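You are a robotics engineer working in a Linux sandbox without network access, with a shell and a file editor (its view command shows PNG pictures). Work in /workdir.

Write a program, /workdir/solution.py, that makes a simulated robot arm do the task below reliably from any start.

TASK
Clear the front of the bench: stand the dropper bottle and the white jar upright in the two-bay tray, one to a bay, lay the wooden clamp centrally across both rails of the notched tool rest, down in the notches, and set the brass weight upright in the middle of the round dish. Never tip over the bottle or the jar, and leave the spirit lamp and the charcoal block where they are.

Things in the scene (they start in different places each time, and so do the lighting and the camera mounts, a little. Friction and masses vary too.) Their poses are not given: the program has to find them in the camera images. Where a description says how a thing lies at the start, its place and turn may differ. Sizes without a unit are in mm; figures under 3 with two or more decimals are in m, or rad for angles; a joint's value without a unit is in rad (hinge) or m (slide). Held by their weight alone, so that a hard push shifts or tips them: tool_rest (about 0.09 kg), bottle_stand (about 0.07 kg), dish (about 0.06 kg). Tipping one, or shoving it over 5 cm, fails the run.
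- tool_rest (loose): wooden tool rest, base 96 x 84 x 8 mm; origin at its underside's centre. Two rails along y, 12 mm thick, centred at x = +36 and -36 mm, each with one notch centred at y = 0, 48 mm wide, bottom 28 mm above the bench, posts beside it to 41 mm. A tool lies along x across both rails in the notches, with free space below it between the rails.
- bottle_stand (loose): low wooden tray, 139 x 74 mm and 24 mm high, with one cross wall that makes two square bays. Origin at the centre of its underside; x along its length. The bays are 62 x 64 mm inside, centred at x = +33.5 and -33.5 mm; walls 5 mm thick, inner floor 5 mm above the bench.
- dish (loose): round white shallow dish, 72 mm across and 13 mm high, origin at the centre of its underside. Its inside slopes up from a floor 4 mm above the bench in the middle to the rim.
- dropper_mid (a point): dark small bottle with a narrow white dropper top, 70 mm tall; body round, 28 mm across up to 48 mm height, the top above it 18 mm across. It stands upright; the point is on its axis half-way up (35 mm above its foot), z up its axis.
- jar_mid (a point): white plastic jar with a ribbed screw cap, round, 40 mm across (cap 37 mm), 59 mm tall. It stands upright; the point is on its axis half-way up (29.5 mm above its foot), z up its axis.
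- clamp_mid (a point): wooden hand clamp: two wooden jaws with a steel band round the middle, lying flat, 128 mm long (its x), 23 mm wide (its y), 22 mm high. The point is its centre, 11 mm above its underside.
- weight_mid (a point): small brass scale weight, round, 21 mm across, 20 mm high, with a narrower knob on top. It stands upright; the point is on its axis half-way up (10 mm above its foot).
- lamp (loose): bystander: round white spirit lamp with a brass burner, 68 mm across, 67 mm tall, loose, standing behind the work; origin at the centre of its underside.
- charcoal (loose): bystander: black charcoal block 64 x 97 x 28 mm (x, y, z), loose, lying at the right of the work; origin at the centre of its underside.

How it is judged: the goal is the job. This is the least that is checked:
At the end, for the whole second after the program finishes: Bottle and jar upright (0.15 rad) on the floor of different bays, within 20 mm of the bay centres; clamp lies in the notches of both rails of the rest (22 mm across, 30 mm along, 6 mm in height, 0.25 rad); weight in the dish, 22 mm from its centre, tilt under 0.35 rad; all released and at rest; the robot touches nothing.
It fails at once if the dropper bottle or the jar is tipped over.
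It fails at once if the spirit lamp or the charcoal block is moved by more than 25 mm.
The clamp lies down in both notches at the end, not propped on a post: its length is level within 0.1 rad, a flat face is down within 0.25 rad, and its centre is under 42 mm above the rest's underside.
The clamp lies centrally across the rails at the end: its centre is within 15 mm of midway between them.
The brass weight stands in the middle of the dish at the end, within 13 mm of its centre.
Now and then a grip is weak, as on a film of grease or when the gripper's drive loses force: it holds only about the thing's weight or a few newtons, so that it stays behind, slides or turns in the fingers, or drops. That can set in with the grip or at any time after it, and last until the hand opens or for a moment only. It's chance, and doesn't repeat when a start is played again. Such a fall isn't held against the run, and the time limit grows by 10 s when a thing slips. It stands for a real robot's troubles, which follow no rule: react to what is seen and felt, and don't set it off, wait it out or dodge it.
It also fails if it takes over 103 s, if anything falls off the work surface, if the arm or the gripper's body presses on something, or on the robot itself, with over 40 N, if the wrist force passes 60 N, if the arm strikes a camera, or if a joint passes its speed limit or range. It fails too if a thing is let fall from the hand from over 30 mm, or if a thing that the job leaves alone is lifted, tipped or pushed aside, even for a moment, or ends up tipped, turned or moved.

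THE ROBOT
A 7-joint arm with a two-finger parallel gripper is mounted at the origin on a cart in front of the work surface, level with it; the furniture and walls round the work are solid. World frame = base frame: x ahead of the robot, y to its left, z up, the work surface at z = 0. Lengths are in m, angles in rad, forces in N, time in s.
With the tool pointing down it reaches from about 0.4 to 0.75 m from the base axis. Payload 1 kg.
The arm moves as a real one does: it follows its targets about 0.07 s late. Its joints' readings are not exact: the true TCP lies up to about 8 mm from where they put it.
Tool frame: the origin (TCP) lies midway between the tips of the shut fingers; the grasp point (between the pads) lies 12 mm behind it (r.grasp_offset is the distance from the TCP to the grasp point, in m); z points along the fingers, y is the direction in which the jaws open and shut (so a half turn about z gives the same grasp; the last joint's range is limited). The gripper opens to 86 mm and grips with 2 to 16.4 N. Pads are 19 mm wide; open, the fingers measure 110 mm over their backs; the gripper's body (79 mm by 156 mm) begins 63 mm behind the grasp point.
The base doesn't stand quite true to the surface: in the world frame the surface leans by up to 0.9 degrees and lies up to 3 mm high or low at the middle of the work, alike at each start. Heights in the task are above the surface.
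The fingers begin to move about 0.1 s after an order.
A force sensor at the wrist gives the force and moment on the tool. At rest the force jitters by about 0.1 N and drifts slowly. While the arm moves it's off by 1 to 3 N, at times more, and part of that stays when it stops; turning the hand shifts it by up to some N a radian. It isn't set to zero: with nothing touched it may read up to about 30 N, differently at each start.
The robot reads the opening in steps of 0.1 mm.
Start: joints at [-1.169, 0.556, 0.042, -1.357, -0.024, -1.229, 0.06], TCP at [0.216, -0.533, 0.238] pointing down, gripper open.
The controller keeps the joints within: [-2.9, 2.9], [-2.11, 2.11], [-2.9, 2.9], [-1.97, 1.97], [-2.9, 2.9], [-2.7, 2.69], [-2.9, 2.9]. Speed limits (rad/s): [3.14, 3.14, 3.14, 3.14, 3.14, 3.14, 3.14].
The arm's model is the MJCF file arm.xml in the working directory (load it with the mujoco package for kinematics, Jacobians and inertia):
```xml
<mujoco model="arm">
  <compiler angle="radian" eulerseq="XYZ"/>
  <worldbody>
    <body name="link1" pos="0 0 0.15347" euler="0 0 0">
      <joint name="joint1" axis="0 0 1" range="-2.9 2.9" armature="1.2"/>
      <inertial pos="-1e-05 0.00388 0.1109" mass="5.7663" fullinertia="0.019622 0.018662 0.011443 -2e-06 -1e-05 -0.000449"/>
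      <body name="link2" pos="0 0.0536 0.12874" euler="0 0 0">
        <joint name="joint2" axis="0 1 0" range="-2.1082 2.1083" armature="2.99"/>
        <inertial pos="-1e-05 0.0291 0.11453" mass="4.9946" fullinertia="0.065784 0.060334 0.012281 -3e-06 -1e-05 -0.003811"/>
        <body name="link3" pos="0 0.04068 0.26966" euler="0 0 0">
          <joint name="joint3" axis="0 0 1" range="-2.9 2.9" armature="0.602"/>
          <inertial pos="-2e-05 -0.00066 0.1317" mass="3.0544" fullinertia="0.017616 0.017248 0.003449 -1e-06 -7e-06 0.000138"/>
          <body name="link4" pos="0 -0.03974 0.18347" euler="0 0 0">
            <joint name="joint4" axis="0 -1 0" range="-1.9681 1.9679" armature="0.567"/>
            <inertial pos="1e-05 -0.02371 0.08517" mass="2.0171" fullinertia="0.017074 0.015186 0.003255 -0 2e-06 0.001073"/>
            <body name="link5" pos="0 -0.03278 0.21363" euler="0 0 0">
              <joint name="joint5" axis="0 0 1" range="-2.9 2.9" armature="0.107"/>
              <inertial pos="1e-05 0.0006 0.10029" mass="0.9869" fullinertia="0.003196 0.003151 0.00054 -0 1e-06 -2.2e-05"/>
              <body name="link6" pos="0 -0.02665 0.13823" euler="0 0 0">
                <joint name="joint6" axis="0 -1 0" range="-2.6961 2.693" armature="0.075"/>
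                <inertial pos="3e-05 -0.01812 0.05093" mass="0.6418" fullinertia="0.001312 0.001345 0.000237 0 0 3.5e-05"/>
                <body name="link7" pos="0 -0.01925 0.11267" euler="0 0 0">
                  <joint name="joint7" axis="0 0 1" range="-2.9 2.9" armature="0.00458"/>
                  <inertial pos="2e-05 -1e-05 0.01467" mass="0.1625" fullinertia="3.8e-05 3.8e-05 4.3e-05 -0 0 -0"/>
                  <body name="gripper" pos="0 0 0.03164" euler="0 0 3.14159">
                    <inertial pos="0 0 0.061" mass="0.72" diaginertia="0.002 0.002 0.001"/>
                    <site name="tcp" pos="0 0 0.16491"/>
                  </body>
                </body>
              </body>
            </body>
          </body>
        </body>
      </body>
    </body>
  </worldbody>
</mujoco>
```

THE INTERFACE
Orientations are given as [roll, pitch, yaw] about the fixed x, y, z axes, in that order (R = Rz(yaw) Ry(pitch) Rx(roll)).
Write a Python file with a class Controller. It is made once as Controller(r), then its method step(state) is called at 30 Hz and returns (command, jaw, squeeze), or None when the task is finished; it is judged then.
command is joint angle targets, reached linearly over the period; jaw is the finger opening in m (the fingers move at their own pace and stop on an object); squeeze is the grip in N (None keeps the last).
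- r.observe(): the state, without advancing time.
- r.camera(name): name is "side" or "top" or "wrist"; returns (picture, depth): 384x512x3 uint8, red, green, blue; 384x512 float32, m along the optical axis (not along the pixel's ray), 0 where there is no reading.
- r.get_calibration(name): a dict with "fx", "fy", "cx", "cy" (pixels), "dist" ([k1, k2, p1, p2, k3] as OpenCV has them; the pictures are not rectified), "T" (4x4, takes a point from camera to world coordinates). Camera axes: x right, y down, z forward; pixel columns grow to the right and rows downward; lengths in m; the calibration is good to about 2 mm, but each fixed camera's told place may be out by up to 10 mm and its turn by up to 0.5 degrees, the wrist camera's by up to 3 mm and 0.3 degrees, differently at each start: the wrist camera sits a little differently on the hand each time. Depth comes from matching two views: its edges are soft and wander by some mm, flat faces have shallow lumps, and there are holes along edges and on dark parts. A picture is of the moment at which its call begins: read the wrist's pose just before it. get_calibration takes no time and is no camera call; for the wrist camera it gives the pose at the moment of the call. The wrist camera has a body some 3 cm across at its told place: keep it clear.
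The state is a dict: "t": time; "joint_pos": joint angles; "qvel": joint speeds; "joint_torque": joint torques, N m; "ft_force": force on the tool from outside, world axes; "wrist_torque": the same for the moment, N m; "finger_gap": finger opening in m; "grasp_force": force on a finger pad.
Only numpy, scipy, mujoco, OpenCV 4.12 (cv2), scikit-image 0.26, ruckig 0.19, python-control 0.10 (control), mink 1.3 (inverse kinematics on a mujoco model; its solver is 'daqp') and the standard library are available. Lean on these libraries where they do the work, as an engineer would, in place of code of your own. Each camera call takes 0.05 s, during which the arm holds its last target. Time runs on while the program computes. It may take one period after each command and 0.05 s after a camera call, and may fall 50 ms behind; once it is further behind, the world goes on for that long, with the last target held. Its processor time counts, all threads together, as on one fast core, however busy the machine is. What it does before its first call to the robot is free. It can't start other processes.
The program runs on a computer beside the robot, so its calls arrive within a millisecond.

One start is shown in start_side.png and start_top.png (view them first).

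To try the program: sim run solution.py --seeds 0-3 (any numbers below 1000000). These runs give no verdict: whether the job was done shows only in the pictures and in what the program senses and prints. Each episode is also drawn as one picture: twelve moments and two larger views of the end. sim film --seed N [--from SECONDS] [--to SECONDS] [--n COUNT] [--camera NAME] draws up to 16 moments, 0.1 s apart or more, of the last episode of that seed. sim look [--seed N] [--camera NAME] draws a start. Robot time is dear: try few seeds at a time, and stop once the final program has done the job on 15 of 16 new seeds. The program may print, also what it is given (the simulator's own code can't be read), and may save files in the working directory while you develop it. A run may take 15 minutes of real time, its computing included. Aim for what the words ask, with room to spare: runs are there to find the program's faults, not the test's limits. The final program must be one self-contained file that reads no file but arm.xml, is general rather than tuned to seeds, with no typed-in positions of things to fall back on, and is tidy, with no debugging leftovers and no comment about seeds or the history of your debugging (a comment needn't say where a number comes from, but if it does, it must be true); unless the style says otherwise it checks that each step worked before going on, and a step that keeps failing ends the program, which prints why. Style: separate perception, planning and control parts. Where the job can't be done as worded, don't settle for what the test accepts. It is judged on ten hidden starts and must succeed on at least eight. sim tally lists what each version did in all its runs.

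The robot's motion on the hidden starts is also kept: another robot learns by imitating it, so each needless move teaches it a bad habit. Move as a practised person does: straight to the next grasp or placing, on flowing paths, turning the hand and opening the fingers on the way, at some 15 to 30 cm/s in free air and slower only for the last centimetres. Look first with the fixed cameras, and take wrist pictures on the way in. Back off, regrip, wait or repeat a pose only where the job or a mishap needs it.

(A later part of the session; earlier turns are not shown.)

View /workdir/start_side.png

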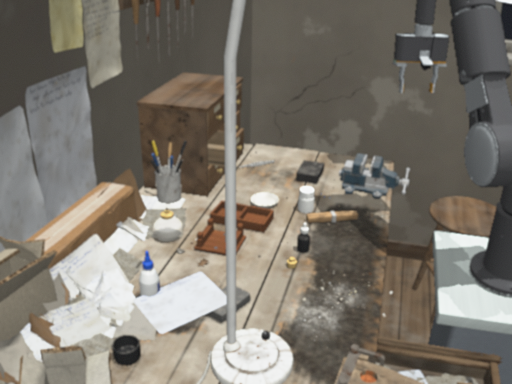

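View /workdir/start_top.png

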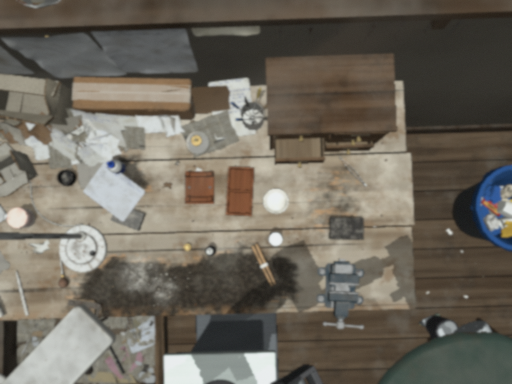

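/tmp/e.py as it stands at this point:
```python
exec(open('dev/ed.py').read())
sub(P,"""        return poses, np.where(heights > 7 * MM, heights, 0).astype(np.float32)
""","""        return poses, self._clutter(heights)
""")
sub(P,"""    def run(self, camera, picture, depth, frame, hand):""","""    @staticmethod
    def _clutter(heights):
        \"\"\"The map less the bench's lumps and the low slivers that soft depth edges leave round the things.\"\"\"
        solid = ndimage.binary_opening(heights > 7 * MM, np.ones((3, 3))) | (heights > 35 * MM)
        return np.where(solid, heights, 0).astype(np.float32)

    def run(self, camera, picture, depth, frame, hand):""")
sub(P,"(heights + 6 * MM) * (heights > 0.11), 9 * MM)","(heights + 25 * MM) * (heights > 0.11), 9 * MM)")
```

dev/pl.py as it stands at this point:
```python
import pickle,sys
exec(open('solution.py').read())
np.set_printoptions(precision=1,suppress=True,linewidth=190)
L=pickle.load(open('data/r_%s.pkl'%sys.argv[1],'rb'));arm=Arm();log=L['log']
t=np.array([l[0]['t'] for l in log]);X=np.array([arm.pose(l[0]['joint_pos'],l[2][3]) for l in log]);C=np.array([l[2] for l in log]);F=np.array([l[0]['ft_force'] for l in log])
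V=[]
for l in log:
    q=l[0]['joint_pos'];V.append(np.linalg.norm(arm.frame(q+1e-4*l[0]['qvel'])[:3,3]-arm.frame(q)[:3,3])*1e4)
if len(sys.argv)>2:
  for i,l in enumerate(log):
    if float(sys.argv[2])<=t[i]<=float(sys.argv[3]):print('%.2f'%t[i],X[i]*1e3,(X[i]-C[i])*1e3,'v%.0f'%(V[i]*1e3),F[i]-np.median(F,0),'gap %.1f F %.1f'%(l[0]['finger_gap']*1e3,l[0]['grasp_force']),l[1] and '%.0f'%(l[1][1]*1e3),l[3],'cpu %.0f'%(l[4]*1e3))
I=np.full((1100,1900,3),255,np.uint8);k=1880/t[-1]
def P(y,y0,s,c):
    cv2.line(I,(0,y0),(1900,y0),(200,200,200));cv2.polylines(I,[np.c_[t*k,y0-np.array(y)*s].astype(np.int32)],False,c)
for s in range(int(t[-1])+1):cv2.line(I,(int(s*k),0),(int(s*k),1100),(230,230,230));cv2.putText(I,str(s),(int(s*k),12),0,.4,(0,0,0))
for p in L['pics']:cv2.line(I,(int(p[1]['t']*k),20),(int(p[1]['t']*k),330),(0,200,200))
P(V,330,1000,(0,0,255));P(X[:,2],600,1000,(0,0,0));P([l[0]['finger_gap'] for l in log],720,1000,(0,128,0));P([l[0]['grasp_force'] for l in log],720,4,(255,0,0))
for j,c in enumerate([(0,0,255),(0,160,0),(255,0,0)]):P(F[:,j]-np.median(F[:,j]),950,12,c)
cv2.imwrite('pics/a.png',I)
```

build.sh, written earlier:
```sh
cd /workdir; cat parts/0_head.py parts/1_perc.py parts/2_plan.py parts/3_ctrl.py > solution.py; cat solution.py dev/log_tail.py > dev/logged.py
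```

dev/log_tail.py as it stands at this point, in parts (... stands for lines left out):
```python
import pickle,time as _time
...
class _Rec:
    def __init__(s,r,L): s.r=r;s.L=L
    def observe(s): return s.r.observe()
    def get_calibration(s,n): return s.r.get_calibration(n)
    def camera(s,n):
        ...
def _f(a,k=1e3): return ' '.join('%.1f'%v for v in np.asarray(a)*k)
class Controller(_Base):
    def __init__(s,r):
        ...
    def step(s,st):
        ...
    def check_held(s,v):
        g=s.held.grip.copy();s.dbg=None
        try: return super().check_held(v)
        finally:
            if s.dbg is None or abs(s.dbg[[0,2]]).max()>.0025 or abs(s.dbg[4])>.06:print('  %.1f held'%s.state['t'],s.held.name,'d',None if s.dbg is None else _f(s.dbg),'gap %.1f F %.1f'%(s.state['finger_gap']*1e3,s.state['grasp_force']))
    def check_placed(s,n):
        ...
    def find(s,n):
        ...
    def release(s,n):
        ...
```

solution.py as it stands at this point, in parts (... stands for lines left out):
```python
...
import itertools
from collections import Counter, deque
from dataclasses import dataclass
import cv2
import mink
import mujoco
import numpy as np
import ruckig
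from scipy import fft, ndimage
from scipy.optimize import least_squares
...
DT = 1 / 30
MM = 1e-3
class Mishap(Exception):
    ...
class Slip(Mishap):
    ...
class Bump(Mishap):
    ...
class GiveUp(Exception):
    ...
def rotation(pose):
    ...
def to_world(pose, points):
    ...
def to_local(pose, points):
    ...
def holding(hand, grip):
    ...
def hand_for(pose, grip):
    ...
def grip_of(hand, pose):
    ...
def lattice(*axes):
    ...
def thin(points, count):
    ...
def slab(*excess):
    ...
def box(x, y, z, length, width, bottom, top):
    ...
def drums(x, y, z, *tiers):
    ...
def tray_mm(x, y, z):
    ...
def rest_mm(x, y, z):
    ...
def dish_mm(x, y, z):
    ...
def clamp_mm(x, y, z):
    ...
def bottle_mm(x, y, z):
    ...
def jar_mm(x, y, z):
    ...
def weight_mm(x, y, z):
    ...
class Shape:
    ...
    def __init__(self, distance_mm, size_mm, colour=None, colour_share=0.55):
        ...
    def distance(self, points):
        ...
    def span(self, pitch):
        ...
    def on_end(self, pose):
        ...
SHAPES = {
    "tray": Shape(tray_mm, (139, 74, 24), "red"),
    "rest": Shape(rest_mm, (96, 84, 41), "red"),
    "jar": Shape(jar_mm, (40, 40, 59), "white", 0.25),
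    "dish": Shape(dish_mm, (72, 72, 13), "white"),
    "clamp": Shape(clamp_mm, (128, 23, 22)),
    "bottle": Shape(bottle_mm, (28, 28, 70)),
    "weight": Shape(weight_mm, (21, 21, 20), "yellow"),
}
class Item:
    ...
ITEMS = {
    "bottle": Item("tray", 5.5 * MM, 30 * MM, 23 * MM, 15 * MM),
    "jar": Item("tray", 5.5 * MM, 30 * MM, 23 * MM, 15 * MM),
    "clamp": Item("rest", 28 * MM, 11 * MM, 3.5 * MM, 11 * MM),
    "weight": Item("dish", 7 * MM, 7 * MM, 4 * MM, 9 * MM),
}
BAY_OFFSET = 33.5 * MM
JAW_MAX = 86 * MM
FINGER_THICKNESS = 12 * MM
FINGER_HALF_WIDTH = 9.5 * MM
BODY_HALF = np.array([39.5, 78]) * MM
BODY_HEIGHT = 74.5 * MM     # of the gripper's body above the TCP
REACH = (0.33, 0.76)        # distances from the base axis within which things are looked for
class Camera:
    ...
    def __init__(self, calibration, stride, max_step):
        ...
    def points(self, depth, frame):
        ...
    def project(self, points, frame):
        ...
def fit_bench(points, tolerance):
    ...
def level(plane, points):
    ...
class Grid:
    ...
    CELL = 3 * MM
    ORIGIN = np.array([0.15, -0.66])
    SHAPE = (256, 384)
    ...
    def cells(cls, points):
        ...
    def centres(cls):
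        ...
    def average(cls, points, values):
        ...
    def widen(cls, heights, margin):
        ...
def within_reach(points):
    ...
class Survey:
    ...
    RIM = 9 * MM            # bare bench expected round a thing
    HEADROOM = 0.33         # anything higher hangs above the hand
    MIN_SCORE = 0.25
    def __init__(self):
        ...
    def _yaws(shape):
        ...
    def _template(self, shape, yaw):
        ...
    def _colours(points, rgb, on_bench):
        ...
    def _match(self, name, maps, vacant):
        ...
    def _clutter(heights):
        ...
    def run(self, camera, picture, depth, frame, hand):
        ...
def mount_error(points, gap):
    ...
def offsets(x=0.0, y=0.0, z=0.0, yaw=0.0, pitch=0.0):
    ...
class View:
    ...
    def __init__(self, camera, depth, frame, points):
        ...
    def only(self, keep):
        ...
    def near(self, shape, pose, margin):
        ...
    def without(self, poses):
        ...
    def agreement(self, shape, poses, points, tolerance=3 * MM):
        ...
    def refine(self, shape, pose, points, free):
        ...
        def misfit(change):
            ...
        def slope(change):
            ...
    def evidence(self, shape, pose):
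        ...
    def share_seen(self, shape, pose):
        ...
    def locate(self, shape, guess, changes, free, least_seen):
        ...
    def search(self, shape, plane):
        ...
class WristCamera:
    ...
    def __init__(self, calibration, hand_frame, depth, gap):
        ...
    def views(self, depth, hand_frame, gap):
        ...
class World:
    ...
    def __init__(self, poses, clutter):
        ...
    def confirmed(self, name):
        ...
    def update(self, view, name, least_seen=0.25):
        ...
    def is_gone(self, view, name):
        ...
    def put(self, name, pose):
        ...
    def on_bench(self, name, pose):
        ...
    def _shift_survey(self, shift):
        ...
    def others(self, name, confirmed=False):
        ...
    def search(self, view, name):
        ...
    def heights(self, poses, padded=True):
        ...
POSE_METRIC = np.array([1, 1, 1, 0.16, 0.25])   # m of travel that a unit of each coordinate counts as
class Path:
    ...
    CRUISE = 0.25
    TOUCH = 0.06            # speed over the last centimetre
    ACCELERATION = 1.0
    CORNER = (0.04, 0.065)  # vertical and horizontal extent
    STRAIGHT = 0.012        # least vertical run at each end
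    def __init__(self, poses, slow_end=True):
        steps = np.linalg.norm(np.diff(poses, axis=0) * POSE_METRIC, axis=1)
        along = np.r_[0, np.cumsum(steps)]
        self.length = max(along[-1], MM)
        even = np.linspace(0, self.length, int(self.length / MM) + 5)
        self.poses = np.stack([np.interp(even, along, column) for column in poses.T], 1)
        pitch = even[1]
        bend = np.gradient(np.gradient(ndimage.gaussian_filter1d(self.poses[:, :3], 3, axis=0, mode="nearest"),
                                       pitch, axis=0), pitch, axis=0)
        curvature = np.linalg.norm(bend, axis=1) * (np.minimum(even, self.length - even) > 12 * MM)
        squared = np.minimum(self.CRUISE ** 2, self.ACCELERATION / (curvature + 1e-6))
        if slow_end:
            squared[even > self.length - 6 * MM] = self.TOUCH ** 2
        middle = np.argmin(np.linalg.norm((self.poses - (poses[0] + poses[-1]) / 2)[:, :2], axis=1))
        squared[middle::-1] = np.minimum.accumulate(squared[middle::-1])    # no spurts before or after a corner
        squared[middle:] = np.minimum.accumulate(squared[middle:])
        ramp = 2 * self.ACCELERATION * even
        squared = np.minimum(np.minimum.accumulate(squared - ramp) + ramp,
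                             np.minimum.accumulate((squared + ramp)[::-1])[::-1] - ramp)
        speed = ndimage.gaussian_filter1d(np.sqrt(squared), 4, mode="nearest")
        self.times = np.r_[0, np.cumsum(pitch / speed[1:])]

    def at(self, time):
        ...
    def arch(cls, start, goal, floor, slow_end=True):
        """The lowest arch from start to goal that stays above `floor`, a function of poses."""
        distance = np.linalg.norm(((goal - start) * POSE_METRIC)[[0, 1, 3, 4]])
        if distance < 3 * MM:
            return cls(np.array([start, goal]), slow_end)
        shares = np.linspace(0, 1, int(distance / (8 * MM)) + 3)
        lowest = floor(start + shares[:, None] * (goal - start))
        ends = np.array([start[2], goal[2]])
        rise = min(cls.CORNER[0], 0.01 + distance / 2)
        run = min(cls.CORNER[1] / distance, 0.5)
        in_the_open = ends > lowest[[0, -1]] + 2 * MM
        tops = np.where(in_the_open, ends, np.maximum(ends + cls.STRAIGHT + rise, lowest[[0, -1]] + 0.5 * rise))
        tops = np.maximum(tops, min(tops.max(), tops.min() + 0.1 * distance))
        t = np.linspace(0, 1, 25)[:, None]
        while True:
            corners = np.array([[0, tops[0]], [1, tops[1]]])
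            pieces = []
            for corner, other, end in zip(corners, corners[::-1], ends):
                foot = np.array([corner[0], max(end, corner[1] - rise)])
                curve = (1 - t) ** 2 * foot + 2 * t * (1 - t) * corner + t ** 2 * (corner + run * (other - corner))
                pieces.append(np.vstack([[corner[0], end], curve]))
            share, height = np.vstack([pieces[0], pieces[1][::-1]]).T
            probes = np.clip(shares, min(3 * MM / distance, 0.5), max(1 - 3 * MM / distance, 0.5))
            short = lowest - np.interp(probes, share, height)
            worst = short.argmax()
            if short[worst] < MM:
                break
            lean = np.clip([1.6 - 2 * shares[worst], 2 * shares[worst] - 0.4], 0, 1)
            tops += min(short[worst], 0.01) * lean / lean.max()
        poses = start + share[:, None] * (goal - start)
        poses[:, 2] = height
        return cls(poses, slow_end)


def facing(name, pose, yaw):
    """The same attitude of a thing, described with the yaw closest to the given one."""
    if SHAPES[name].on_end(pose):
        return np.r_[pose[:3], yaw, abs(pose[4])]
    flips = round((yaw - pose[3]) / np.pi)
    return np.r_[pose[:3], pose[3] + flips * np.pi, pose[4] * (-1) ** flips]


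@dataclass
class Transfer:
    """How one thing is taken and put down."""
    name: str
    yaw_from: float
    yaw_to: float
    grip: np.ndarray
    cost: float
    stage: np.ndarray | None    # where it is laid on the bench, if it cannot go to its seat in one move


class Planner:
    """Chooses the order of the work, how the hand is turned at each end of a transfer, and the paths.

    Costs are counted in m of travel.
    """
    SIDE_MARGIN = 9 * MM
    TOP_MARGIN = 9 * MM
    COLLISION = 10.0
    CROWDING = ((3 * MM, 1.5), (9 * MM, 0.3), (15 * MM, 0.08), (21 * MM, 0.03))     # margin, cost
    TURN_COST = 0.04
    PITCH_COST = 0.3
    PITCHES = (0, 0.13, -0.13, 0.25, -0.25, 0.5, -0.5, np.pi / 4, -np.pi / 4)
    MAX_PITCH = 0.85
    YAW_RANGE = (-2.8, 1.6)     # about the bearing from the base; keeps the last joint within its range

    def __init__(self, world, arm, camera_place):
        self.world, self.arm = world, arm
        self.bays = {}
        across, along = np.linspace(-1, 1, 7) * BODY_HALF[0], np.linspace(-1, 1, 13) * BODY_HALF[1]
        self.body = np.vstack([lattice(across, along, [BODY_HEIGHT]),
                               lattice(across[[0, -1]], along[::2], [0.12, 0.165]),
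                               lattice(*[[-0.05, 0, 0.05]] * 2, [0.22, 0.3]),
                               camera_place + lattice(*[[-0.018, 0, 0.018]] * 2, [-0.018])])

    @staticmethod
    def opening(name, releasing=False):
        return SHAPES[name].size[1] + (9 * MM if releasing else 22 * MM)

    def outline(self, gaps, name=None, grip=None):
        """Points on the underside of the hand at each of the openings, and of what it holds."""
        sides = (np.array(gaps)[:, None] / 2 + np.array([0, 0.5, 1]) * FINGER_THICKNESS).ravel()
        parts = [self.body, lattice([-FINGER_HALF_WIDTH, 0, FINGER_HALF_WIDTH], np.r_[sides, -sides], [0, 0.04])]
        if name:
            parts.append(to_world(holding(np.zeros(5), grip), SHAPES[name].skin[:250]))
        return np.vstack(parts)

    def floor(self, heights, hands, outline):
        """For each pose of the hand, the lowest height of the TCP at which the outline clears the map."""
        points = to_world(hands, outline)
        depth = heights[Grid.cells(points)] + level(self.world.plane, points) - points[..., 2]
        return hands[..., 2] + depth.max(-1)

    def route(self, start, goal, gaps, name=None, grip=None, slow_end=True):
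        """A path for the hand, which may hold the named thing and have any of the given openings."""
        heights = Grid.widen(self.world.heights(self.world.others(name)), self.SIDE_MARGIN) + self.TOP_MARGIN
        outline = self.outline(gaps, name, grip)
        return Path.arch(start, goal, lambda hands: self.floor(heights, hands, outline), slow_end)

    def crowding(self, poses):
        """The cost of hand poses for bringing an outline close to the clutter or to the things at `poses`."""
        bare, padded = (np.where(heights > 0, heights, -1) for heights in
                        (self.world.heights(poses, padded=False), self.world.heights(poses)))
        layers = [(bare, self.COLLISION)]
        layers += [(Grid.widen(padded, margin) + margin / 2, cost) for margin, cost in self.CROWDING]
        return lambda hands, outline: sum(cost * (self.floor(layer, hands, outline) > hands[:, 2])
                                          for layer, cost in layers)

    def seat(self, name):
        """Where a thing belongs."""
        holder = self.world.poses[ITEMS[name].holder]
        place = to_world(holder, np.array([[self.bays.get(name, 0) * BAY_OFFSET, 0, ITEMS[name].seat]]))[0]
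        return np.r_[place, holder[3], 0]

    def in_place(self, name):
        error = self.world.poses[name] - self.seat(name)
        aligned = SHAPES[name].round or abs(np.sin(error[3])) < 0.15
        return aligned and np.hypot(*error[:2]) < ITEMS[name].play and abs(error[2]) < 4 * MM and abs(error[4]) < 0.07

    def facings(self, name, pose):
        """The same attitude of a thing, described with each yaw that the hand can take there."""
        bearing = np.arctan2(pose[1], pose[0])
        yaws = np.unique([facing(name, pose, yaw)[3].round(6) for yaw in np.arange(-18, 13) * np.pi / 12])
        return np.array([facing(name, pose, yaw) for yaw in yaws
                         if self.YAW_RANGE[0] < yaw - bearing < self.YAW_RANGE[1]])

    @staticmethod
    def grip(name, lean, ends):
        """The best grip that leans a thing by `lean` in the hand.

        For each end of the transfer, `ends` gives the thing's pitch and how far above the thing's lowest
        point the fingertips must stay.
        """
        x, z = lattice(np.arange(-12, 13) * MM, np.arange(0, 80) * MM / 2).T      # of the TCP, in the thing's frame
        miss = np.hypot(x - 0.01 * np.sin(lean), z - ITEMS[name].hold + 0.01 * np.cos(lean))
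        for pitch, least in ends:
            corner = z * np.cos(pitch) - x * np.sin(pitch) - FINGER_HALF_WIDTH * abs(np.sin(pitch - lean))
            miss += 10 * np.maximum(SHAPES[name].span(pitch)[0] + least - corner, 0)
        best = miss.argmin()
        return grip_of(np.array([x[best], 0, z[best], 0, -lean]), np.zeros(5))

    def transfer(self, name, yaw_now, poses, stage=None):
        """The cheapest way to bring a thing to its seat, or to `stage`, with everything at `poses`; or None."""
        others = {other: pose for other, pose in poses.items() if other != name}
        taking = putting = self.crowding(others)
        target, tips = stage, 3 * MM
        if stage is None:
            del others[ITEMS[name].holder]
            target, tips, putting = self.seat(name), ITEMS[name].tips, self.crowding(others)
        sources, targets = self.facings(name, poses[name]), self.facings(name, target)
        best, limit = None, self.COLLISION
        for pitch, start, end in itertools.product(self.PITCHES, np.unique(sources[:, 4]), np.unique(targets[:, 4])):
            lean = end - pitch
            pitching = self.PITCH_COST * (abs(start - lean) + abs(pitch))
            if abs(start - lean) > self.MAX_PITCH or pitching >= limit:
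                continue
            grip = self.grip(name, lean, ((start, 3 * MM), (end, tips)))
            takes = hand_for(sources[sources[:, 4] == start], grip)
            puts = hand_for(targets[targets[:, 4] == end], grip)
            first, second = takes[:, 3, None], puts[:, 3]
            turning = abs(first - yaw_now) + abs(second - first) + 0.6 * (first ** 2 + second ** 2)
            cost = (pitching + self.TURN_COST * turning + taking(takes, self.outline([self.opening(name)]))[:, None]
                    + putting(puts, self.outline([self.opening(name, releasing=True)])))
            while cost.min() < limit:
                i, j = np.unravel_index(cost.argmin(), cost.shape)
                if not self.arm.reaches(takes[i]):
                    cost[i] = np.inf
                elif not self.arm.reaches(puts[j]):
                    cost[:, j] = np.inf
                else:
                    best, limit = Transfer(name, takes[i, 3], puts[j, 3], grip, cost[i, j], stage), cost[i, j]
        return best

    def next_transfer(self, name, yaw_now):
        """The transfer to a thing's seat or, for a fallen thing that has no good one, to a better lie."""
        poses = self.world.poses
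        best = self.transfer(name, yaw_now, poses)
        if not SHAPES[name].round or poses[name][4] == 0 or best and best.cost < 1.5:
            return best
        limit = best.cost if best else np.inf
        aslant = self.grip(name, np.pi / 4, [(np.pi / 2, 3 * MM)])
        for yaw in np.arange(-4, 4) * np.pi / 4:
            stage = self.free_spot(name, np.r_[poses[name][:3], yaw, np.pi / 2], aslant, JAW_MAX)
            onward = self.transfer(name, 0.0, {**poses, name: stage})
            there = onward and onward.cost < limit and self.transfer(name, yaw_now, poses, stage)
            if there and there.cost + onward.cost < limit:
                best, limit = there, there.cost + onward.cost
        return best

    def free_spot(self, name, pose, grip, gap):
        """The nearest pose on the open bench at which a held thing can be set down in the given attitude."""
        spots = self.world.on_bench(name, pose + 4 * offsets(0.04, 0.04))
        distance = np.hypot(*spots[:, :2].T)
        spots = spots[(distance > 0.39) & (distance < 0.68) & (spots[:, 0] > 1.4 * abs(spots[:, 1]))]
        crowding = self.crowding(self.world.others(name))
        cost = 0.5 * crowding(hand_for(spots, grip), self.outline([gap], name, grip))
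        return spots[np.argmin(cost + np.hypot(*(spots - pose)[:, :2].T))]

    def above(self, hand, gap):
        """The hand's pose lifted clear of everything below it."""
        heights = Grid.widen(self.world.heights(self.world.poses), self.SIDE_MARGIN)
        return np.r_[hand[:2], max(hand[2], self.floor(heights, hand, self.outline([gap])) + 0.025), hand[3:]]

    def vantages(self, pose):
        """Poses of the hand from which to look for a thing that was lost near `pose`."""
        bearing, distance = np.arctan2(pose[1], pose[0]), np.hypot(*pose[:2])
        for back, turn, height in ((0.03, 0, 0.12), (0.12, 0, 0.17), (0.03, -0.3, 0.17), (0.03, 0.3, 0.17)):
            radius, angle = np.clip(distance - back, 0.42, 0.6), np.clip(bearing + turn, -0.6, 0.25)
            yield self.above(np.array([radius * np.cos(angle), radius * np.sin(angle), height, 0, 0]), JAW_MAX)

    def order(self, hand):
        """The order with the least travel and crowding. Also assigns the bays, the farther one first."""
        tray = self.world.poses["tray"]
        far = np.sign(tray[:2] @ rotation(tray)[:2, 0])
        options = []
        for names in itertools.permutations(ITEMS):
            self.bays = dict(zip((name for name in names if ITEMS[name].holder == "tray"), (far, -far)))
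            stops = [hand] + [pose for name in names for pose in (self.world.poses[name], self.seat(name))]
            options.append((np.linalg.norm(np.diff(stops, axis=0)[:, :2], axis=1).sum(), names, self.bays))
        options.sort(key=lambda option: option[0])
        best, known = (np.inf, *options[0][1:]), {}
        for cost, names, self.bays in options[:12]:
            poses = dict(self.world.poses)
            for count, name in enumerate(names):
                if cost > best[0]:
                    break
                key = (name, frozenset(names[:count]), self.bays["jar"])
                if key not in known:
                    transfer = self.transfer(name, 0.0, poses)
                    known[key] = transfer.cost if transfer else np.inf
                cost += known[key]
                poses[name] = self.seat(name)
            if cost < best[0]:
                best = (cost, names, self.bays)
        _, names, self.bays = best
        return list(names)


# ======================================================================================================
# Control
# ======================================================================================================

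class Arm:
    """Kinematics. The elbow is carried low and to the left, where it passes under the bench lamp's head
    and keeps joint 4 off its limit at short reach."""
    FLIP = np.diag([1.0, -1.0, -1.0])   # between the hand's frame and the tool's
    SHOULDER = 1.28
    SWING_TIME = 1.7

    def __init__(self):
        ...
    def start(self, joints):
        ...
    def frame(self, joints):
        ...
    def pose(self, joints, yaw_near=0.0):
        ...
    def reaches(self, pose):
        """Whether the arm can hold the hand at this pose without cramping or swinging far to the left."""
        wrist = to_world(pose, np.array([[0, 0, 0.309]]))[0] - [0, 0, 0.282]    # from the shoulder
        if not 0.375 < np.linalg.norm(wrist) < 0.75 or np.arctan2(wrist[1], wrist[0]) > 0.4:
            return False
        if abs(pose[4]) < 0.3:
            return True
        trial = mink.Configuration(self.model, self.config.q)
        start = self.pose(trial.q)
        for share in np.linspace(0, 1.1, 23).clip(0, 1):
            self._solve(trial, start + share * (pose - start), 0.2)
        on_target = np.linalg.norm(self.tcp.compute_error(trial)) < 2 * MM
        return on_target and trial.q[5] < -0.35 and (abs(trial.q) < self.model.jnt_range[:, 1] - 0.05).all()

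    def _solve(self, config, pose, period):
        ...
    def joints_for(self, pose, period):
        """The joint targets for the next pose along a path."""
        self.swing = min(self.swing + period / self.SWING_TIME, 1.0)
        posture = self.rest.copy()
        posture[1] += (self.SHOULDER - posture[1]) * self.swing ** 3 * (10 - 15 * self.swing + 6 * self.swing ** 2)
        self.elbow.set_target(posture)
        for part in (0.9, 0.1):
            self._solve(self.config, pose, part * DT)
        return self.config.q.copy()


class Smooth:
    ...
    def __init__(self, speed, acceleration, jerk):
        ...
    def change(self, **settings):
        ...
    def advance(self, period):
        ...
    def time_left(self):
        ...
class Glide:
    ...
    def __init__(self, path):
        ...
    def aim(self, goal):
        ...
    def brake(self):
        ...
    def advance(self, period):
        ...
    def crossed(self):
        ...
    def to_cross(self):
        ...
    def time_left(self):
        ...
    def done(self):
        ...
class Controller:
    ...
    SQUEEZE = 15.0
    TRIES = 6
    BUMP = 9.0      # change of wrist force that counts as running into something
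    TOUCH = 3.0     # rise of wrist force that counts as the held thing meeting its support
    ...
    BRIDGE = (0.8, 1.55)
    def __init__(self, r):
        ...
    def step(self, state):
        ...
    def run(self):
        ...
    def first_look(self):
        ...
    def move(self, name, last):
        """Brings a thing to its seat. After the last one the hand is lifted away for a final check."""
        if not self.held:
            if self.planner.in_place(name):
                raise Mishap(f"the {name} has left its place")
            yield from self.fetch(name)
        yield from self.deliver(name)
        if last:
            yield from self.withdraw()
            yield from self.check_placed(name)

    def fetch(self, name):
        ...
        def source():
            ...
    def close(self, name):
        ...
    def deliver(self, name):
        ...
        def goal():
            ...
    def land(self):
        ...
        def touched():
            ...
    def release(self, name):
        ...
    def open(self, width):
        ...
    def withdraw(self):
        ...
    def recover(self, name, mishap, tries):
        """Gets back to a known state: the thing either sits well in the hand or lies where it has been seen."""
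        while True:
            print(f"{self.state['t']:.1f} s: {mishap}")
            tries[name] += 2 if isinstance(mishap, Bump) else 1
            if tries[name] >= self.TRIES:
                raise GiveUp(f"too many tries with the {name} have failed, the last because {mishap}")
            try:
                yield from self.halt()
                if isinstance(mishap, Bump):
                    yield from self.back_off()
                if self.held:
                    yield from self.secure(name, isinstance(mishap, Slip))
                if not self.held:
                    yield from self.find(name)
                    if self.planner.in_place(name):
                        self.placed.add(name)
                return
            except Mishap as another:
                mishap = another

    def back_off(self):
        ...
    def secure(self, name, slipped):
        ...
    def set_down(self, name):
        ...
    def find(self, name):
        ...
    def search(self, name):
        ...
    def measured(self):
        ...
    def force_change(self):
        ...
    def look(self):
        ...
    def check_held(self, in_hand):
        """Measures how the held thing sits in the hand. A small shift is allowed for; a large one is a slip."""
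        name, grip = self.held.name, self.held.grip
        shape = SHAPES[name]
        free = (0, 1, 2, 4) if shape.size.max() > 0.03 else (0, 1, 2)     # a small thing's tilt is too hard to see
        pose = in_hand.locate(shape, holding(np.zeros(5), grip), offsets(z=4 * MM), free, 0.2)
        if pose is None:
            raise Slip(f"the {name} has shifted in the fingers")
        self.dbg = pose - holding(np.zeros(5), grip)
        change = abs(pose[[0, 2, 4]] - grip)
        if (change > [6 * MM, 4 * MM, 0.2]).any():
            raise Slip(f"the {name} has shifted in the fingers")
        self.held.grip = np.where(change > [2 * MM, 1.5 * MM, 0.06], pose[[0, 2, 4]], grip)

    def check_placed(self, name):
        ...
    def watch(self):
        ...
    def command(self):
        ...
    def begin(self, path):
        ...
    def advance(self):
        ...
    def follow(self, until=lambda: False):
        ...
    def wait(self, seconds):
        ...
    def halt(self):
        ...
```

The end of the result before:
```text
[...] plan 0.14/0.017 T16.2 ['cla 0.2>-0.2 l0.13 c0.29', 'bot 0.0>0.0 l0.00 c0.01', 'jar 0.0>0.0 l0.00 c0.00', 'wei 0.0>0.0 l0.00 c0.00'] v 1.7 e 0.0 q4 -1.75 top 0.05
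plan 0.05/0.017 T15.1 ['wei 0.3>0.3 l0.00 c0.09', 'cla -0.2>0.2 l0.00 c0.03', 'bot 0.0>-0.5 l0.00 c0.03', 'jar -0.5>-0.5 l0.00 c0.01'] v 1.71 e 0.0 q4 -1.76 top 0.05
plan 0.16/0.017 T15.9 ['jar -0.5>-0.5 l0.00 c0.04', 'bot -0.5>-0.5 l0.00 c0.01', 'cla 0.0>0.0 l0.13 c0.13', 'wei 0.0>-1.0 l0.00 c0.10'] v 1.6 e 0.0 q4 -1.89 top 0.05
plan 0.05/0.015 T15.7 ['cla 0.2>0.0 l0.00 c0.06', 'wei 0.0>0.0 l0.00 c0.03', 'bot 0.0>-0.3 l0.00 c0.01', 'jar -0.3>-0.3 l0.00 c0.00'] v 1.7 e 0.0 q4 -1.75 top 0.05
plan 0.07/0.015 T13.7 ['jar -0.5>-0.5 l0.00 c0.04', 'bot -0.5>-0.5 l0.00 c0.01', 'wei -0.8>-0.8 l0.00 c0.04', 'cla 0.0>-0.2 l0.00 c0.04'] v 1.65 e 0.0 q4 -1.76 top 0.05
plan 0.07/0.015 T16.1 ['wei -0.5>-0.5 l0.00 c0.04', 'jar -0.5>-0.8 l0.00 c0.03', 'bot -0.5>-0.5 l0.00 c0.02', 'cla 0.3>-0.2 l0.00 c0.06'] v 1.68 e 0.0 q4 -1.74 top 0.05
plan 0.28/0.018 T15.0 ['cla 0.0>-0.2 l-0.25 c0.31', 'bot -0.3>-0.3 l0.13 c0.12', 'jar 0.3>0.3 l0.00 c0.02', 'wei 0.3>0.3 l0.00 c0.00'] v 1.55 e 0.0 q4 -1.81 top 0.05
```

```bash
cd /workdir && cat > /tmp/e.py <<'E'
exec(open('dev/ed.py').read())
sub(C,"        self.dbg = pose - holding(np.zeros(5), grip)\n","")
sub(L,"""        pitch = even[1]
        bend = np.gradient(np.gradient(ndimage.gaussian_filter1d(self.poses[:, :3], 3, axis=0, mode="nearest"),
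                                       pitch, axis=0), pitch, axis=0)
""","""        spacing = even[1]
        smooth = ndimage.gaussian_filter1d(self.poses[:, :3], 3, axis=0, mode="nearest")
        bend = np.gradient(np.gradient(smooth, spacing, axis=0), spacing, axis=0)
""")
sub(L,"np.cumsum(pitch / speed[1:])","np.cumsum(spacing / speed[1:])")
sub(L,"""            lean = np.clip([1.6 - 2 * shares[worst], 2 * shares[worst] - 0.4], 0, 1)
            tops += min(short[worst], 0.01) * lean / lean.max()""","""            nearness = np.clip([1.6 - 2 * shares[worst], 2 * shares[worst] - 0.4], 0, 1)
            tops += min(short[worst], 0.01) * nearness / nearness.max()""")
sub(C,"""        wrist = to_world(pose, np.array([[0, 0, 0.309]]))[0] - [0, 0, 0.282]    # from the shoulder
""","""        wrist = to_world(pose, np.array([[0, 0, self.WRIST_TO_TCP]]))[0] - [0, 0, self.SHOULDER_HEIGHT]
""")
sub(C,"""    SHOULDER = 1.28
    SWING_TIME = 1.7
""","""    SHOULDER_HEIGHT = 0.282
    WRIST_TO_TCP = 0.309
    SHOULDER_ANGLE = 1.28               # joint 2, which sets where the elbow is
    SWING_TIME = 1.7                    # in which the elbow gets there from the start
""")
sub(C,"(self.SHOULDER - posture[1]) * self.swing ** 3 * (10 - 15 * self.swing + 6 * self.swing ** 2)","(self.SHOULDER_ANGLE - posture[1]) * eased")
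sub(C,"""        posture = self.rest.copy()
""","""        eased = self.swing ** 3 * (10 - 15 * self.swing + 6 * self.swing ** 2)
        posture = self.rest.copy()
""")
sub(C,"""            if self.planner.in_place(name):
                raise Mishap(f"the {name} has left its place")""","""            if self.planner.in_place(name):     # as last known, but a later picture has shown it gone
                raise Mishap(f"the {name} has left its place")""")
sub('dev/log_tail.py',"""        g=s.held.grip.copy();s.dbg=None
""","""        g=s.held.grip.copy();s.dbg=None;loc=v.locate
        def spy(*a):
            p=loc(*a);s.dbg=None if p is None else p-holding(np.zeros(5),g);return p
        v.locate=spy
""")
E
python /tmp/e.py; sh dev/build.sh; awk 'length>120{print FILENAME":"FNR": "length}' solution.py; python -m pyflakes solution.py 2>&1 | head; 
python - <<'E'
import ast,re
s=open('/workdir/solution.py').read()
t=ast.parse(s)
names=set()
for n in ast.walk(t):
    if isinstance(n,(ast.FunctionDef,ast.ClassDef)):names.add(n.name)
    if isinstance(n,ast.Name) and isinstance(n.ctx,ast.Store):names.add(n.id)
    if isinstance(n,ast.Attribute) and isinstance(n.ctx,ast.Store):names.add(n.attr)
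    if isinstance(n,ast.alias):names.add(n.name)
print([n for n in names if len(re.findall(r'\b'+re.escape(n)+r'\b',s))<2])
E
for s in 3 6 19; do sim run dev/logged.py --seeds $s; done
```

```text
['numpy', 'current_acceleration', 'Controller', 'current_position', 'current_velocity']
seed 3: ran (19.08 s, 0.25 s of it while the program computed)
  peaks (forces smoothed over 0.04 s; joint_speed as a share of its limit): {'wrist_N': 3.46, 'joint_speed': 0.57}
  printed:
    Done: all four things were seen in their places.
    log 15663620 survey spread 3.6 minF 15.0
seed 3 drawn, picture: /workdir/pics/film_45_3.png
1 run
seed 6: ran (23.22 s, 0.28 s of it while the program computed)
  peaks (forces smoothed over 0.04 s; joint_speed as a share of its limit): {'wrist_N': 4.28, 'joint_speed': 0.53}
  printed:
    8.0 s: the grip on the bottle has gone weak
      8.1 set down bottle -2.5 -41.5 2.9
      8.4 found bottle 413.7 -86.6 -3.1 -530.5 0.0
    Done: all four things were seen in their places.
    log 15701136 survey spread 7.5 minF 2.9
seed 6 drawn, picture: /workdir/pics/film_46_6.png
1 run
seed 19: ran (19.67 s, 0.38 s of it while the program computed)
  peaks (forces smoothed over 0.04 s; joint_speed as a share of its limit): {'wrist_N': 5.26, 'joint_speed': 0.49}
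  printed:
    Done: all four things were seen in their places.
    log 15752366 survey spread 4.3 minF 15.0
seed 19 drawn, picture: /workdir/pics/film_47_19.png
1 run
```

View /workdir/pics/film_46_6.png

```bash
cd /workdir && python dev/clear.py data/r_15663620.pkl data/r_15701136.pkl data/r_15752366.pkl; python dev/pl.py 15701136 7.2 10
```

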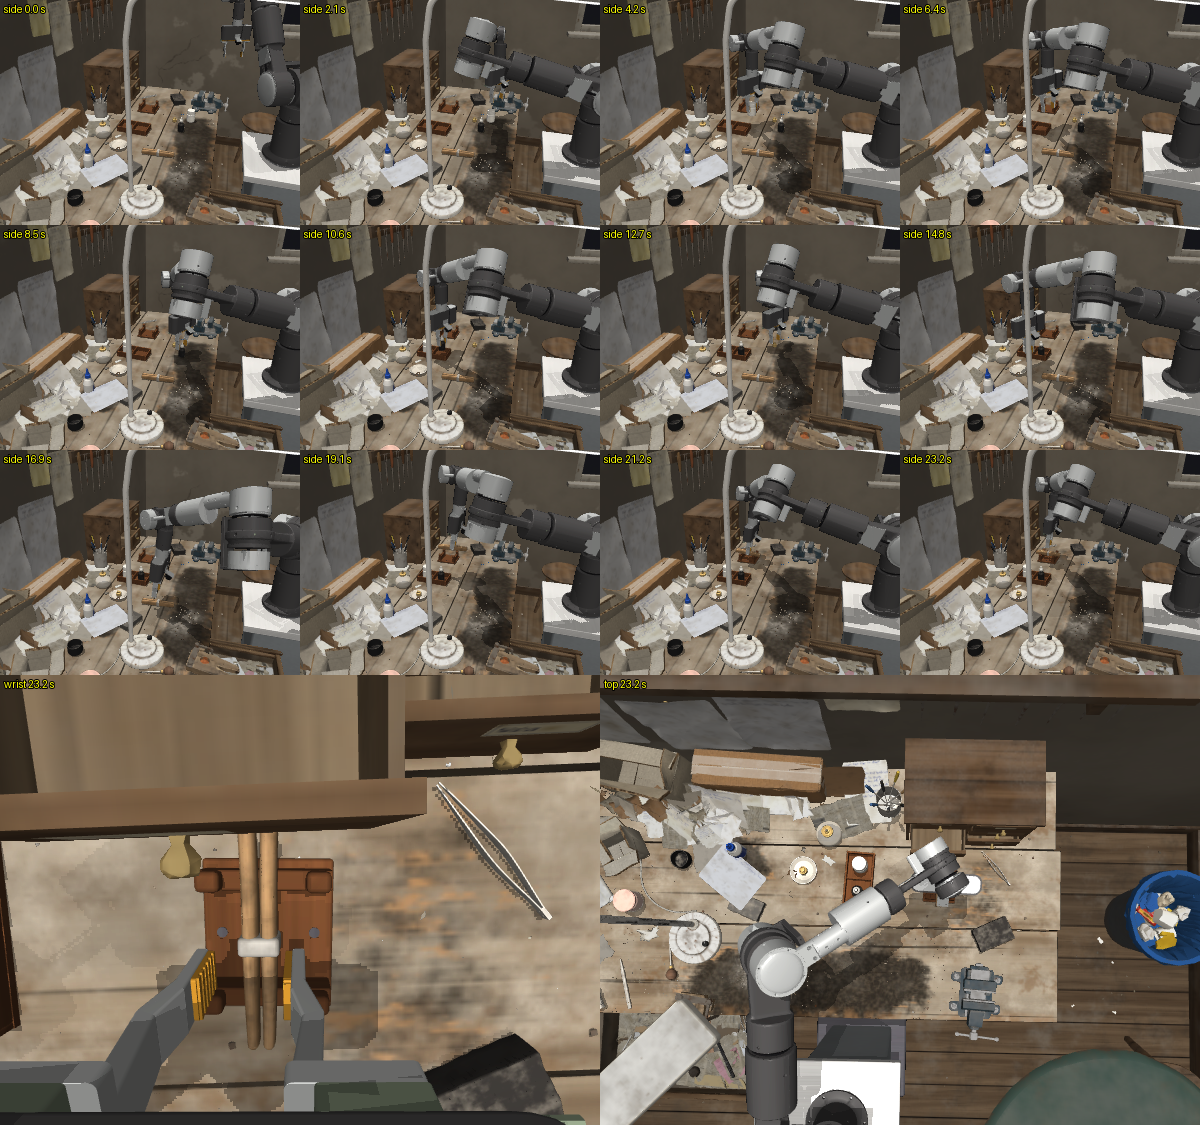

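```text
data/r_15663620.pkl cam 55@5.5 body 18@5.2 lamp 53@6.4 pole 95@12.8
data/r_15701136.pkl cam 22@21.3 body 14@21.0 lamp 51@19.5 pole 95@10.7
data/r_15752366.pkl cam 19@10.3 body 6@3.3 lamp 53@15.1 pole 94@5.8
7.22 [ 418.7  -87.7   47.9 -523.2   -5. ] [ 2.1 -0.9 17.3  0.4 -5. ] v171 [ 0.2 -0.2 -0.2] gap 50.0 F 0.0 50 None cpu 1
7.25 [ 418.7  -87.6   42.3 -522.9   -4.6] [ 2.1 -0.8 14.5  0.7 -4.6] v163 [-0.   0.  -0.7] gap 50.0 F 0.0 50 None cpu 0
7.28 [ 418.7  -87.1   37.3 -522.6   -3.6] [ 2.1 -0.3 11.5  1.  -3.6] v137 [ 0.4 -0.2 -0.6] gap 50.0 F 0.0 50 None cpu 0
7.32 [ 418.7  -86.8   33.4 -522.3   -2.9] [ 2.1  0.1  9.2  1.3 -2.9] v98 [-0.2  0.9 -0.2] gap 50.0 F 0.0 50 None cpu 0
7.35 [ 418.8  -86.8   30.6 -521.9   -3.3] [ 2.2  0.   7.7  1.7 -3.3] v69 [-0.2  0.1 -0.1] gap 50.0 F 0.0 50 None cpu 0
7.38 [ 418.9  -87.    28.6 -521.9   -4. ] [ 2.3 -0.1  6.5  1.7 -4. ] v54 [ 0.4 -0.1  0.1] gap 50.0 F 0.0 50 None cpu 1
7.42 [ 418.8  -87.1   26.9 -522.1   -4.1] [ 2.2 -0.3  5.5  1.5 -4.1] v46 [0.4 0.4 0.1] gap 50.0 F 0.0 50 None cpu 0
7.45 [ 418.6  -87.1   25.5 -522.4   -3.8] [ 1.9 -0.3  4.4  1.2 -3.8] v39 [-0.1  0.1 -0.1] gap 50.0 F 0.0 0 None cpu 0
7.48 [ 418.4  -87.    24.4 -522.6   -3.5] [ 1.7 -0.2  3.5  1.  -3.5] v27 [ 0.2 -0.5 -0.2] gap 50.0 F 0.0 0 None cpu 0
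7.52 [ 418.2  -86.9   23.7 -522.7   -3.3] [ 1.6 -0.1  2.8  0.9 -3.3] v16 [ 0.2 -0.2 -0.2] gap 50.0 F 0.0 0 None cpu 1
7.55 [ 418.2  -86.8   23.2 -522.8   -3.2] [ 1.5 -0.   2.3  0.8 -3.2] v10 [ 0.2 -0.2 -0.1] gap 50.0 F 0.0 0 None cpu 0
7.58 [ 418.1  -86.8   23.  -522.8   -3.1] [ 1.4  0.   2.1  0.8 -3.1] v7 [ 0.2 -0.3  0.1] gap 47.9 F 0.0 0 None cpu 1
7.62 [ 418.   -86.7   22.8 -522.9   -3.1] [ 1.4  0.1  1.9  0.7 -3.1] v4 [ 0.1 -0.1  0.1] gap 43.9 F 0.0 0 None cpu 1
7.65 [ 417.9  -86.7   22.7 -523.    -3. ] [ 1.3  0.1  1.8  0.6 -3. ] v2 [0.2 0.  0.2] gap 38.7 F 0.0 0 None cpu 0
7.68 [ 417.9  -86.7   22.7 -523.    -3. ] [ 1.2  0.1  1.8  0.6 -3. ] v2 [0.4 0.1 0.2] gap 33.2 F 0.0 0 None cpu 0
7.72 [ 417.8  -86.7   22.6 -523.1   -2.9] [ 1.2  0.1  1.7  0.5 -2.9] v3 [0.3 0.  1.1] gap 27.6 F 15.4 0 None cpu 1
7.75 [ 417.8  -86.7   22.6 -523.2   -2.9] [ 1.1  0.1  1.7  0.4 -2.9] v1 [0.4 0.1 0.9] gap 27.4 F 15.0 0 bottle cpu 3
7.78 [ 417.8  -86.7   22.6 -523.2   -3. ] [ 1.1  0.1  1.4  0.4 -3. ] v1 [0.4 0.3 0.9] gap 27.4 F 15.0 0 bottle cpu 1
7.82 [ 417.8  -86.7   22.6 -523.3   -3. ] [ 1.1  0.1  0.5  0.3 -3. ] v1 [0.5 0.1 1.2] gap 27.4 F 15.0 0 bottle cpu 0
7.85 [ 417.8  -86.7   22.6 -523.3   -3. ] [ 1.1  0.1 -1.   0.3 -3. ] v1 [0.4 0.2 1.2] gap 27.4 F 15.0 0 bottle cpu 0
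7.88 [ 417.8  -86.7   22.6 -523.3   -3. ] [ 1.1  0.1 -3.3  0.3 -3. ] v1 [0.4 0.2 1.2] gap 27.4 F 15.0 0 bottle cpu 1
7.92 [ 417.7  -86.6   22.6 -523.2   -2.5] [ 1.1  0.2 -6.4  0.4 -2.5] v22 [ 0.5 -1.   0.1] gap 27.5 F 11.2 0 bottle cpu 0
7.95 [ 417.2  -85.1   22.8 -524.     1.4] [ 0.5  1.7 -9.9 -0.4  1.4] v57 [ 0.5  0.3 -1. ] gap 27.8 F 4.4 0 bottle cpu 0
7.98 [ 416.3  -84.3   24.2 -525.3    4.7] [ -0.4   2.5 -12.   -1.7   4.7] v70 [-0.1  0.7 -1.7] gap 27.9 F 3.4 0 bottle cpu 0
8.02 [ 415.7  -84.9   27.2 -527.1    4.3] [ -0.9   1.9 -11.4  -3.5   4.3] v115 [ 0.2  0.3 -1. ] gap 27.4 F 2.9 0 bottle cpu 1
8.05 [ 415.5  -86.    31.4 -529.5    2.4] [-1.2  0.8 -8.1 -5.9  2.4] v146 [0.2 0.2 2.1] gap 23.4 F 3.3 0 bottle cpu 1
8.08 [ 415.3  -87.3   35.8 -530.8    0. ] [-1.3 -0.4 -3.9 -7.2  0. ] v123 [-0.1 -0.2  3.3] gap 19.0 F 3.2 0 bottle cpu 0
8.12 [ 415.5  -88.3   38.8 -530.5   -2.5] [-1.2 -1.5 -0.9 -6.9 -2.5] v59 [-0.3 -0.9  1.3] gap 17.7 F 2.9 37 None cpu 23
8.20 [ 415.6  -87.3   39.3 -528.9   -0.2] [-1.  -0.5 -0.4 -5.3 -0.2] v12 [0.  0.  0.1] gap 17.5 F 3.1 37 None cpu 0
8.23 [ 415.7  -87.2   39.2 -528.2    0.2] [-1.  -0.4 -0.5 -4.6  0.2] v3 [ 0.1 -0.2  0.1] gap 17.5 F 3.1 37 None cpu 0
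8.27 [ 415.7  -87.2   39.2 -527.6    0.5] [-1.  -0.4 -0.5 -4.   0.5] v2 [ 0.1 -0.2  0.2] gap 17.5 F 3.1 37 None cpu 0
8.30 [ 415.8  -87.    39.1 -527.2    0.8] [-0.9 -0.2 -0.6 -3.6  0.8] v8 [-0.   0.1 -0.3] gap 19.7 F 0.0 50 None cpu 0
8.33 [ 415.9  -86.9   39.  -526.6    0.9] [-0.7 -0.1 -0.7 -3.   0.9] v5 [-0.1  0.2 -0. ] gap 23.8 F 0.0 50 None cpu 0
8.37 [ 416.   -86.8   39.  -525.9    1. ] [-0.6  0.  -0.7 -2.3  1. ] v6 [-0.  0. -0.] gap 28.9 F 0.0 50 None cpu 0
8.40 [ 416.1  -86.6   39.  -525.3    1.1] [-0.5  0.2 -0.7 -1.7  1.1] v6 [ 0.1  0.2 -0. ] gap 33.0 F 0.0 50 None cpu 0
8.43 [ 416.2  -86.6   39.  -524.9    1.1] [-0.4  0.3 -0.6 -1.3  1.1] v3 [0.1 0.3 0. ] gap 37.0 F 0.0 50 None cpu 27
8.52 [ 416.4  -86.7   39.3 -524.3    0.6] [-0.2  0.1  0.1 -0.7  0.6] v8 [0.1 0.2 0.1] gap 47.3 F 0.0 50 None cpu 0
8.55 [ 416.4  -86.7   39.4 -524.2    0.4] [ 0.1  0.1  2.2 -0.6  0.4] v4 [-0.1  0.1  0.2] gap 48.7 F 0.0 50 None cpu 15
8.63 [ 416.4  -86.7   39.3 -524.1    0.6] [ 0.3  0.2  3.6 -0.5  0.6] v2 [-0.   0.2 -0.1] gap 49.8 F 0.0 50 None cpu 0
8.67 [ 416.4  -86.8   39.3 -524.2    0.2] [ 0.7  0.   5.9 -0.6  0.2] v16 [-0.3  0.9  0.1] gap 49.9 F 0.0 50 None cpu 0
8.70 [ 416.8  -87.9   39.3 -523.9   -2.8] [ 1.4 -1.1  8.4 -0.3 -2.8] v46 [-0.   0.2  1.1] gap 50.0 F 0.0 50 None cpu 0
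8.73 [ 417.5  -88.9   38.5 -523.    -5.8] [ 2.5 -2.2 10.1  0.6 -5.8] v48 [ 0.1 -0.6  1.6] gap 50.0 F 0.0 50 None cpu 0
8.77 [ 418.   -88.7   36.4 -520.1   -6.2] [ 3.3 -2.  10.1  3.5 -6.2] v81 [ 0.3 -0.1  1.1] gap 50.0 F 0.0 50 None cpu 0
8.80 [ 417.8  -88.    33.4 -517.5   -5. ] [ 3.4 -1.3  8.8  6.1 -5. ] v105 [ 0.5 -0.5 -0. ] gap 50.0 F 0.0 50 None cpu 0
8.83 [ 417.2  -86.5   30.2 -516.5   -2.6] [ 2.9  0.2  7.1  7.1 -2.6] v105 [ 0.2  0.2 -0.2] gap 50.0 F 0.0 50 None cpu 1
8.87 [ 416.5  -85.4   27.5 -516.2   -1. ] [ 2.5  1.3  5.6  7.4 -1. ] v72 [ 0.   0.3 -0.1] gap 50.0 F 0.0 50 None cpu 0
8.90 [ 416.1  -85.2   25.6 -516.4   -0.9] [ 2.2  1.4  4.6  7.2 -0.9] v52 [-0.   0.1 -0.1] gap 50.0 F 0.0 50 None cpu 0
8.93 [ 415.7  -85.5   24.  -517.3   -1.1] [ 1.8  1.1  3.6  6.3 -1.1] v47 [-0.   0.2 -0.2] gap 50.0 F 0.0 50 None cpu 0
8.97 [ 415.1  -85.8   22.7 -518.5   -0.8] [ 1.3  0.8  2.6  5.1 -0.8] v39 [ 0.4  0.4 -0. ] gap 50.0 F 0.0 0 None cpu 0
9.00 [ 414.7  -86.1   21.6 -519.6   -0.4] [ 0.9  0.6  1.7  4.  -0.4] v29 [0.2 0.5 0.1] gap 50.0 F 0.0 0 None cpu 0
9.03 [ 414.4  -86.1   21.  -520.4   -0.3] [ 0.7  0.5  1.1  3.2 -0.3] v17 [0.1 0.2 0. ] gap 50.0 F 0.0 0 None cpu 1
9.07 [ 414.3  -86.2   20.6 -520.7   -0.3] [ 0.6  0.5  0.7  2.9 -0.3] v9 [ 0.3  0.4 -0.1] gap 50.0 F 0.0 0 None cpu 0
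9.10 [ 414.3  -86.2   20.4 -521.    -0.4] [ 0.5  0.4  0.5  2.6 -0.4] v5 [ 0.3  0.1 -0. ] gap 47.9 F 0.0 0 None cpu 0
9.13 [ 414.3  -86.3   20.3 -521.3   -0.5] [ 0.5  0.4  0.4  2.3 -0.5] v5 [ 0.2  0.1 -0.1] gap 43.9 F 0.0 0 None cpu 0
9.17 [ 414.2  -86.4   20.3 -521.7   -0.5] [ 0.4  0.2  0.4  1.9 -0.5] v5 [0.2 0.  0.2] gap 38.7 F 0.0 0 None cpu 0
9.20 [ 414.1  -86.5   20.2 -522.1   -0.5] [ 0.4  0.1  0.4  1.5 -0.5] v4 [ 0.1 -0.1  0. ] gap 33.2 F 0.0 0 None cpu 0
9.23 [ 414.1  -86.6   20.2 -522.4   -0.5] [ 0.3 -0.   0.3  1.2 -0.5] v4 [ 0.2 -0.3  0.3] gap 27.7 F 15.4 0 None cpu 0
9.27 [ 414.   -86.7   20.2 -522.7   -0.5] [ 0.3 -0.1  0.3  0.8 -0.5] v0 [ 0.3 -0.3  0.4] gap 27.6 F 15.0 0 bottle cpu 4
9.30 [ 414.   -86.7   20.2 -522.9   -0.5] [ 0.3 -0.1 -0.   0.7 -0.5] v2 [ 0.2 -0.2  0.5] gap 27.6 F 15.0 0 bottle cpu 0
9.33 [ 414.   -86.7   20.2 -523.    -0.5] [ 0.3 -0.1 -0.8  0.6 -0.5] v1 [ 0.3 -0.1  0.7] gap 27.6 F 15.0 0 bottle cpu 0
9.37 [ 414.   -86.7   20.2 -523.1   -0.5] [ 0.3 -0.1 -2.4  0.5 -0.5] v2 [ 0.4 -0.1  0.7] gap 27.6 F 15.0 0 bottle cpu 0
9.40 [ 414.   -86.7   20.2 -523.1   -0.5] [ 0.3 -0.1 -4.7  0.5 -0.5] v1 [ 0.4 -0.2  0.7] gap 27.6 F 15.0 0 bottle cpu 0
9.43 [ 414.   -86.6   20.2 -523.    -0. ] [ 0.2  0.1 -7.8  0.6 -0. ] v20 [ 0.5 -1.2 -0.3] gap 27.6 F 15.0 0 bottle cpu 0
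9.47 [ 413.5  -85.2   20.5 -523.8    3.6] [ -0.3   1.4 -11.4  -0.2   3.6] v55 [ 0.4  0.4 -1.3] gap 27.6 F 15.0 0 bottle cpu 0
9.50 [ 412.6  -84.5   21.9 -525.2    6.5] [ -1.1   2.2 -13.6  -1.6   6.5] v72 [-0.1  0.6 -2.1] gap 27.6 F 15.0 0 bottle cpu 0
9.53 [ 412.1  -85.    25.1 -527.2    6. ] [ -1.8   1.6 -18.6  -3.6   6. ] v120 [-0.2  0.3 -0.7] gap 27.6 F 15.0 0 bottle cpu 0
9.57 [ 411.9  -86.1   29.4 -529.8    4.1] [ -3.8   0.  -23.1  -6.2   4.1] v145 [ 0.6  0.1 -1.2] gap 27.6 F 15.0 0 bottle cpu 15
9.65 [ 411.5  -88.5   41.7 -531.7   -0.1] [ -6.   -2.8 -15.1  -8.1  -0.1] v106 [ 0.3 -1.5  0.5] gap 27.6 F 15.0 0 bottle cpu 0
9.68 [ 412.   -87.1   45.1 -533.3    2.6] [ -8.6  -2.2 -16.7  -9.7   2.6] v129 [-0.   0.6 -1.6] gap 27.6 F 15.0 0 bottle cpu 0
9.72 [ 412.4  -86.4   49.2 -533.7    6.1] [-12.4  -2.5 -17.  -10.1   6.2] v143 [-1.   0.1 -2.1] gap 27.6 F 15.0 0 bottle cpu 0
9.75 [ 414.4  -86.4   54.5 -534.3    5.3] [-15.6  -3.8 -15.6 -10.7   5.3] v195 [-1.1 -0.9 -1. ] gap 27.6 F 15.0 0 bottle cpu 0
9.78 [ 417.9  -85.8   60.2 -534.7    3.6] [-18.7  -4.8 -13.2 -11.1   3.7] v203 [-0.7  0.4  0.7] gap 27.6 F 15.0 0 bottle cpu 1
9.82 [ 422.3  -85.4   65.1 -534.7    2. ] [-21.8  -6.3 -11.  -11.1   2.1] v189 [-0.9 -0.4  1.1] gap 27.6 F 15.0 0 bottle cpu 1
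9.85 [ 427.5  -84.2   68.5 -534.9    2.4] [-24.5  -7.   -9.3 -11.3   2.5] v200 [-1.5 -0.2 -0.1] gap 27.6 F 15.0 0 bottle cpu 0
9.88 [ 433.9  -82.3   71.3 -535.1    3.4] [-26.1  -7.1  -7.6 -11.5   3.6] v234 [-0.9  0.5 -0.4] gap 27.6 F 15.0 0 bottle cpu 0
9.92 [ 441.6  -80.5   73.9 -534.4    2.8] [-26.5  -7.3  -5.7 -10.8   3. ] v262 [-1.1  0.7  0.5] gap 27.6 F 15.0 0 bottle cpu 0
9.95 [ 450.1  -78.6   76.1 -533.3    1.3] [-26.1  -7.4  -3.7  -9.7   1.5] v269 [-0.4 -0.3 -0.9] gap 27.6 F 15.0 0 bottle cpu 0
9.98 [ 458.5  -77.2   78.  -532.7   -0.9] [-25.7  -8.   -1.9  -9.1  -0.7] v259 [-0.   0.5 -1. ] gap 27.6 F 15.0 0 bottle cpu 0
```

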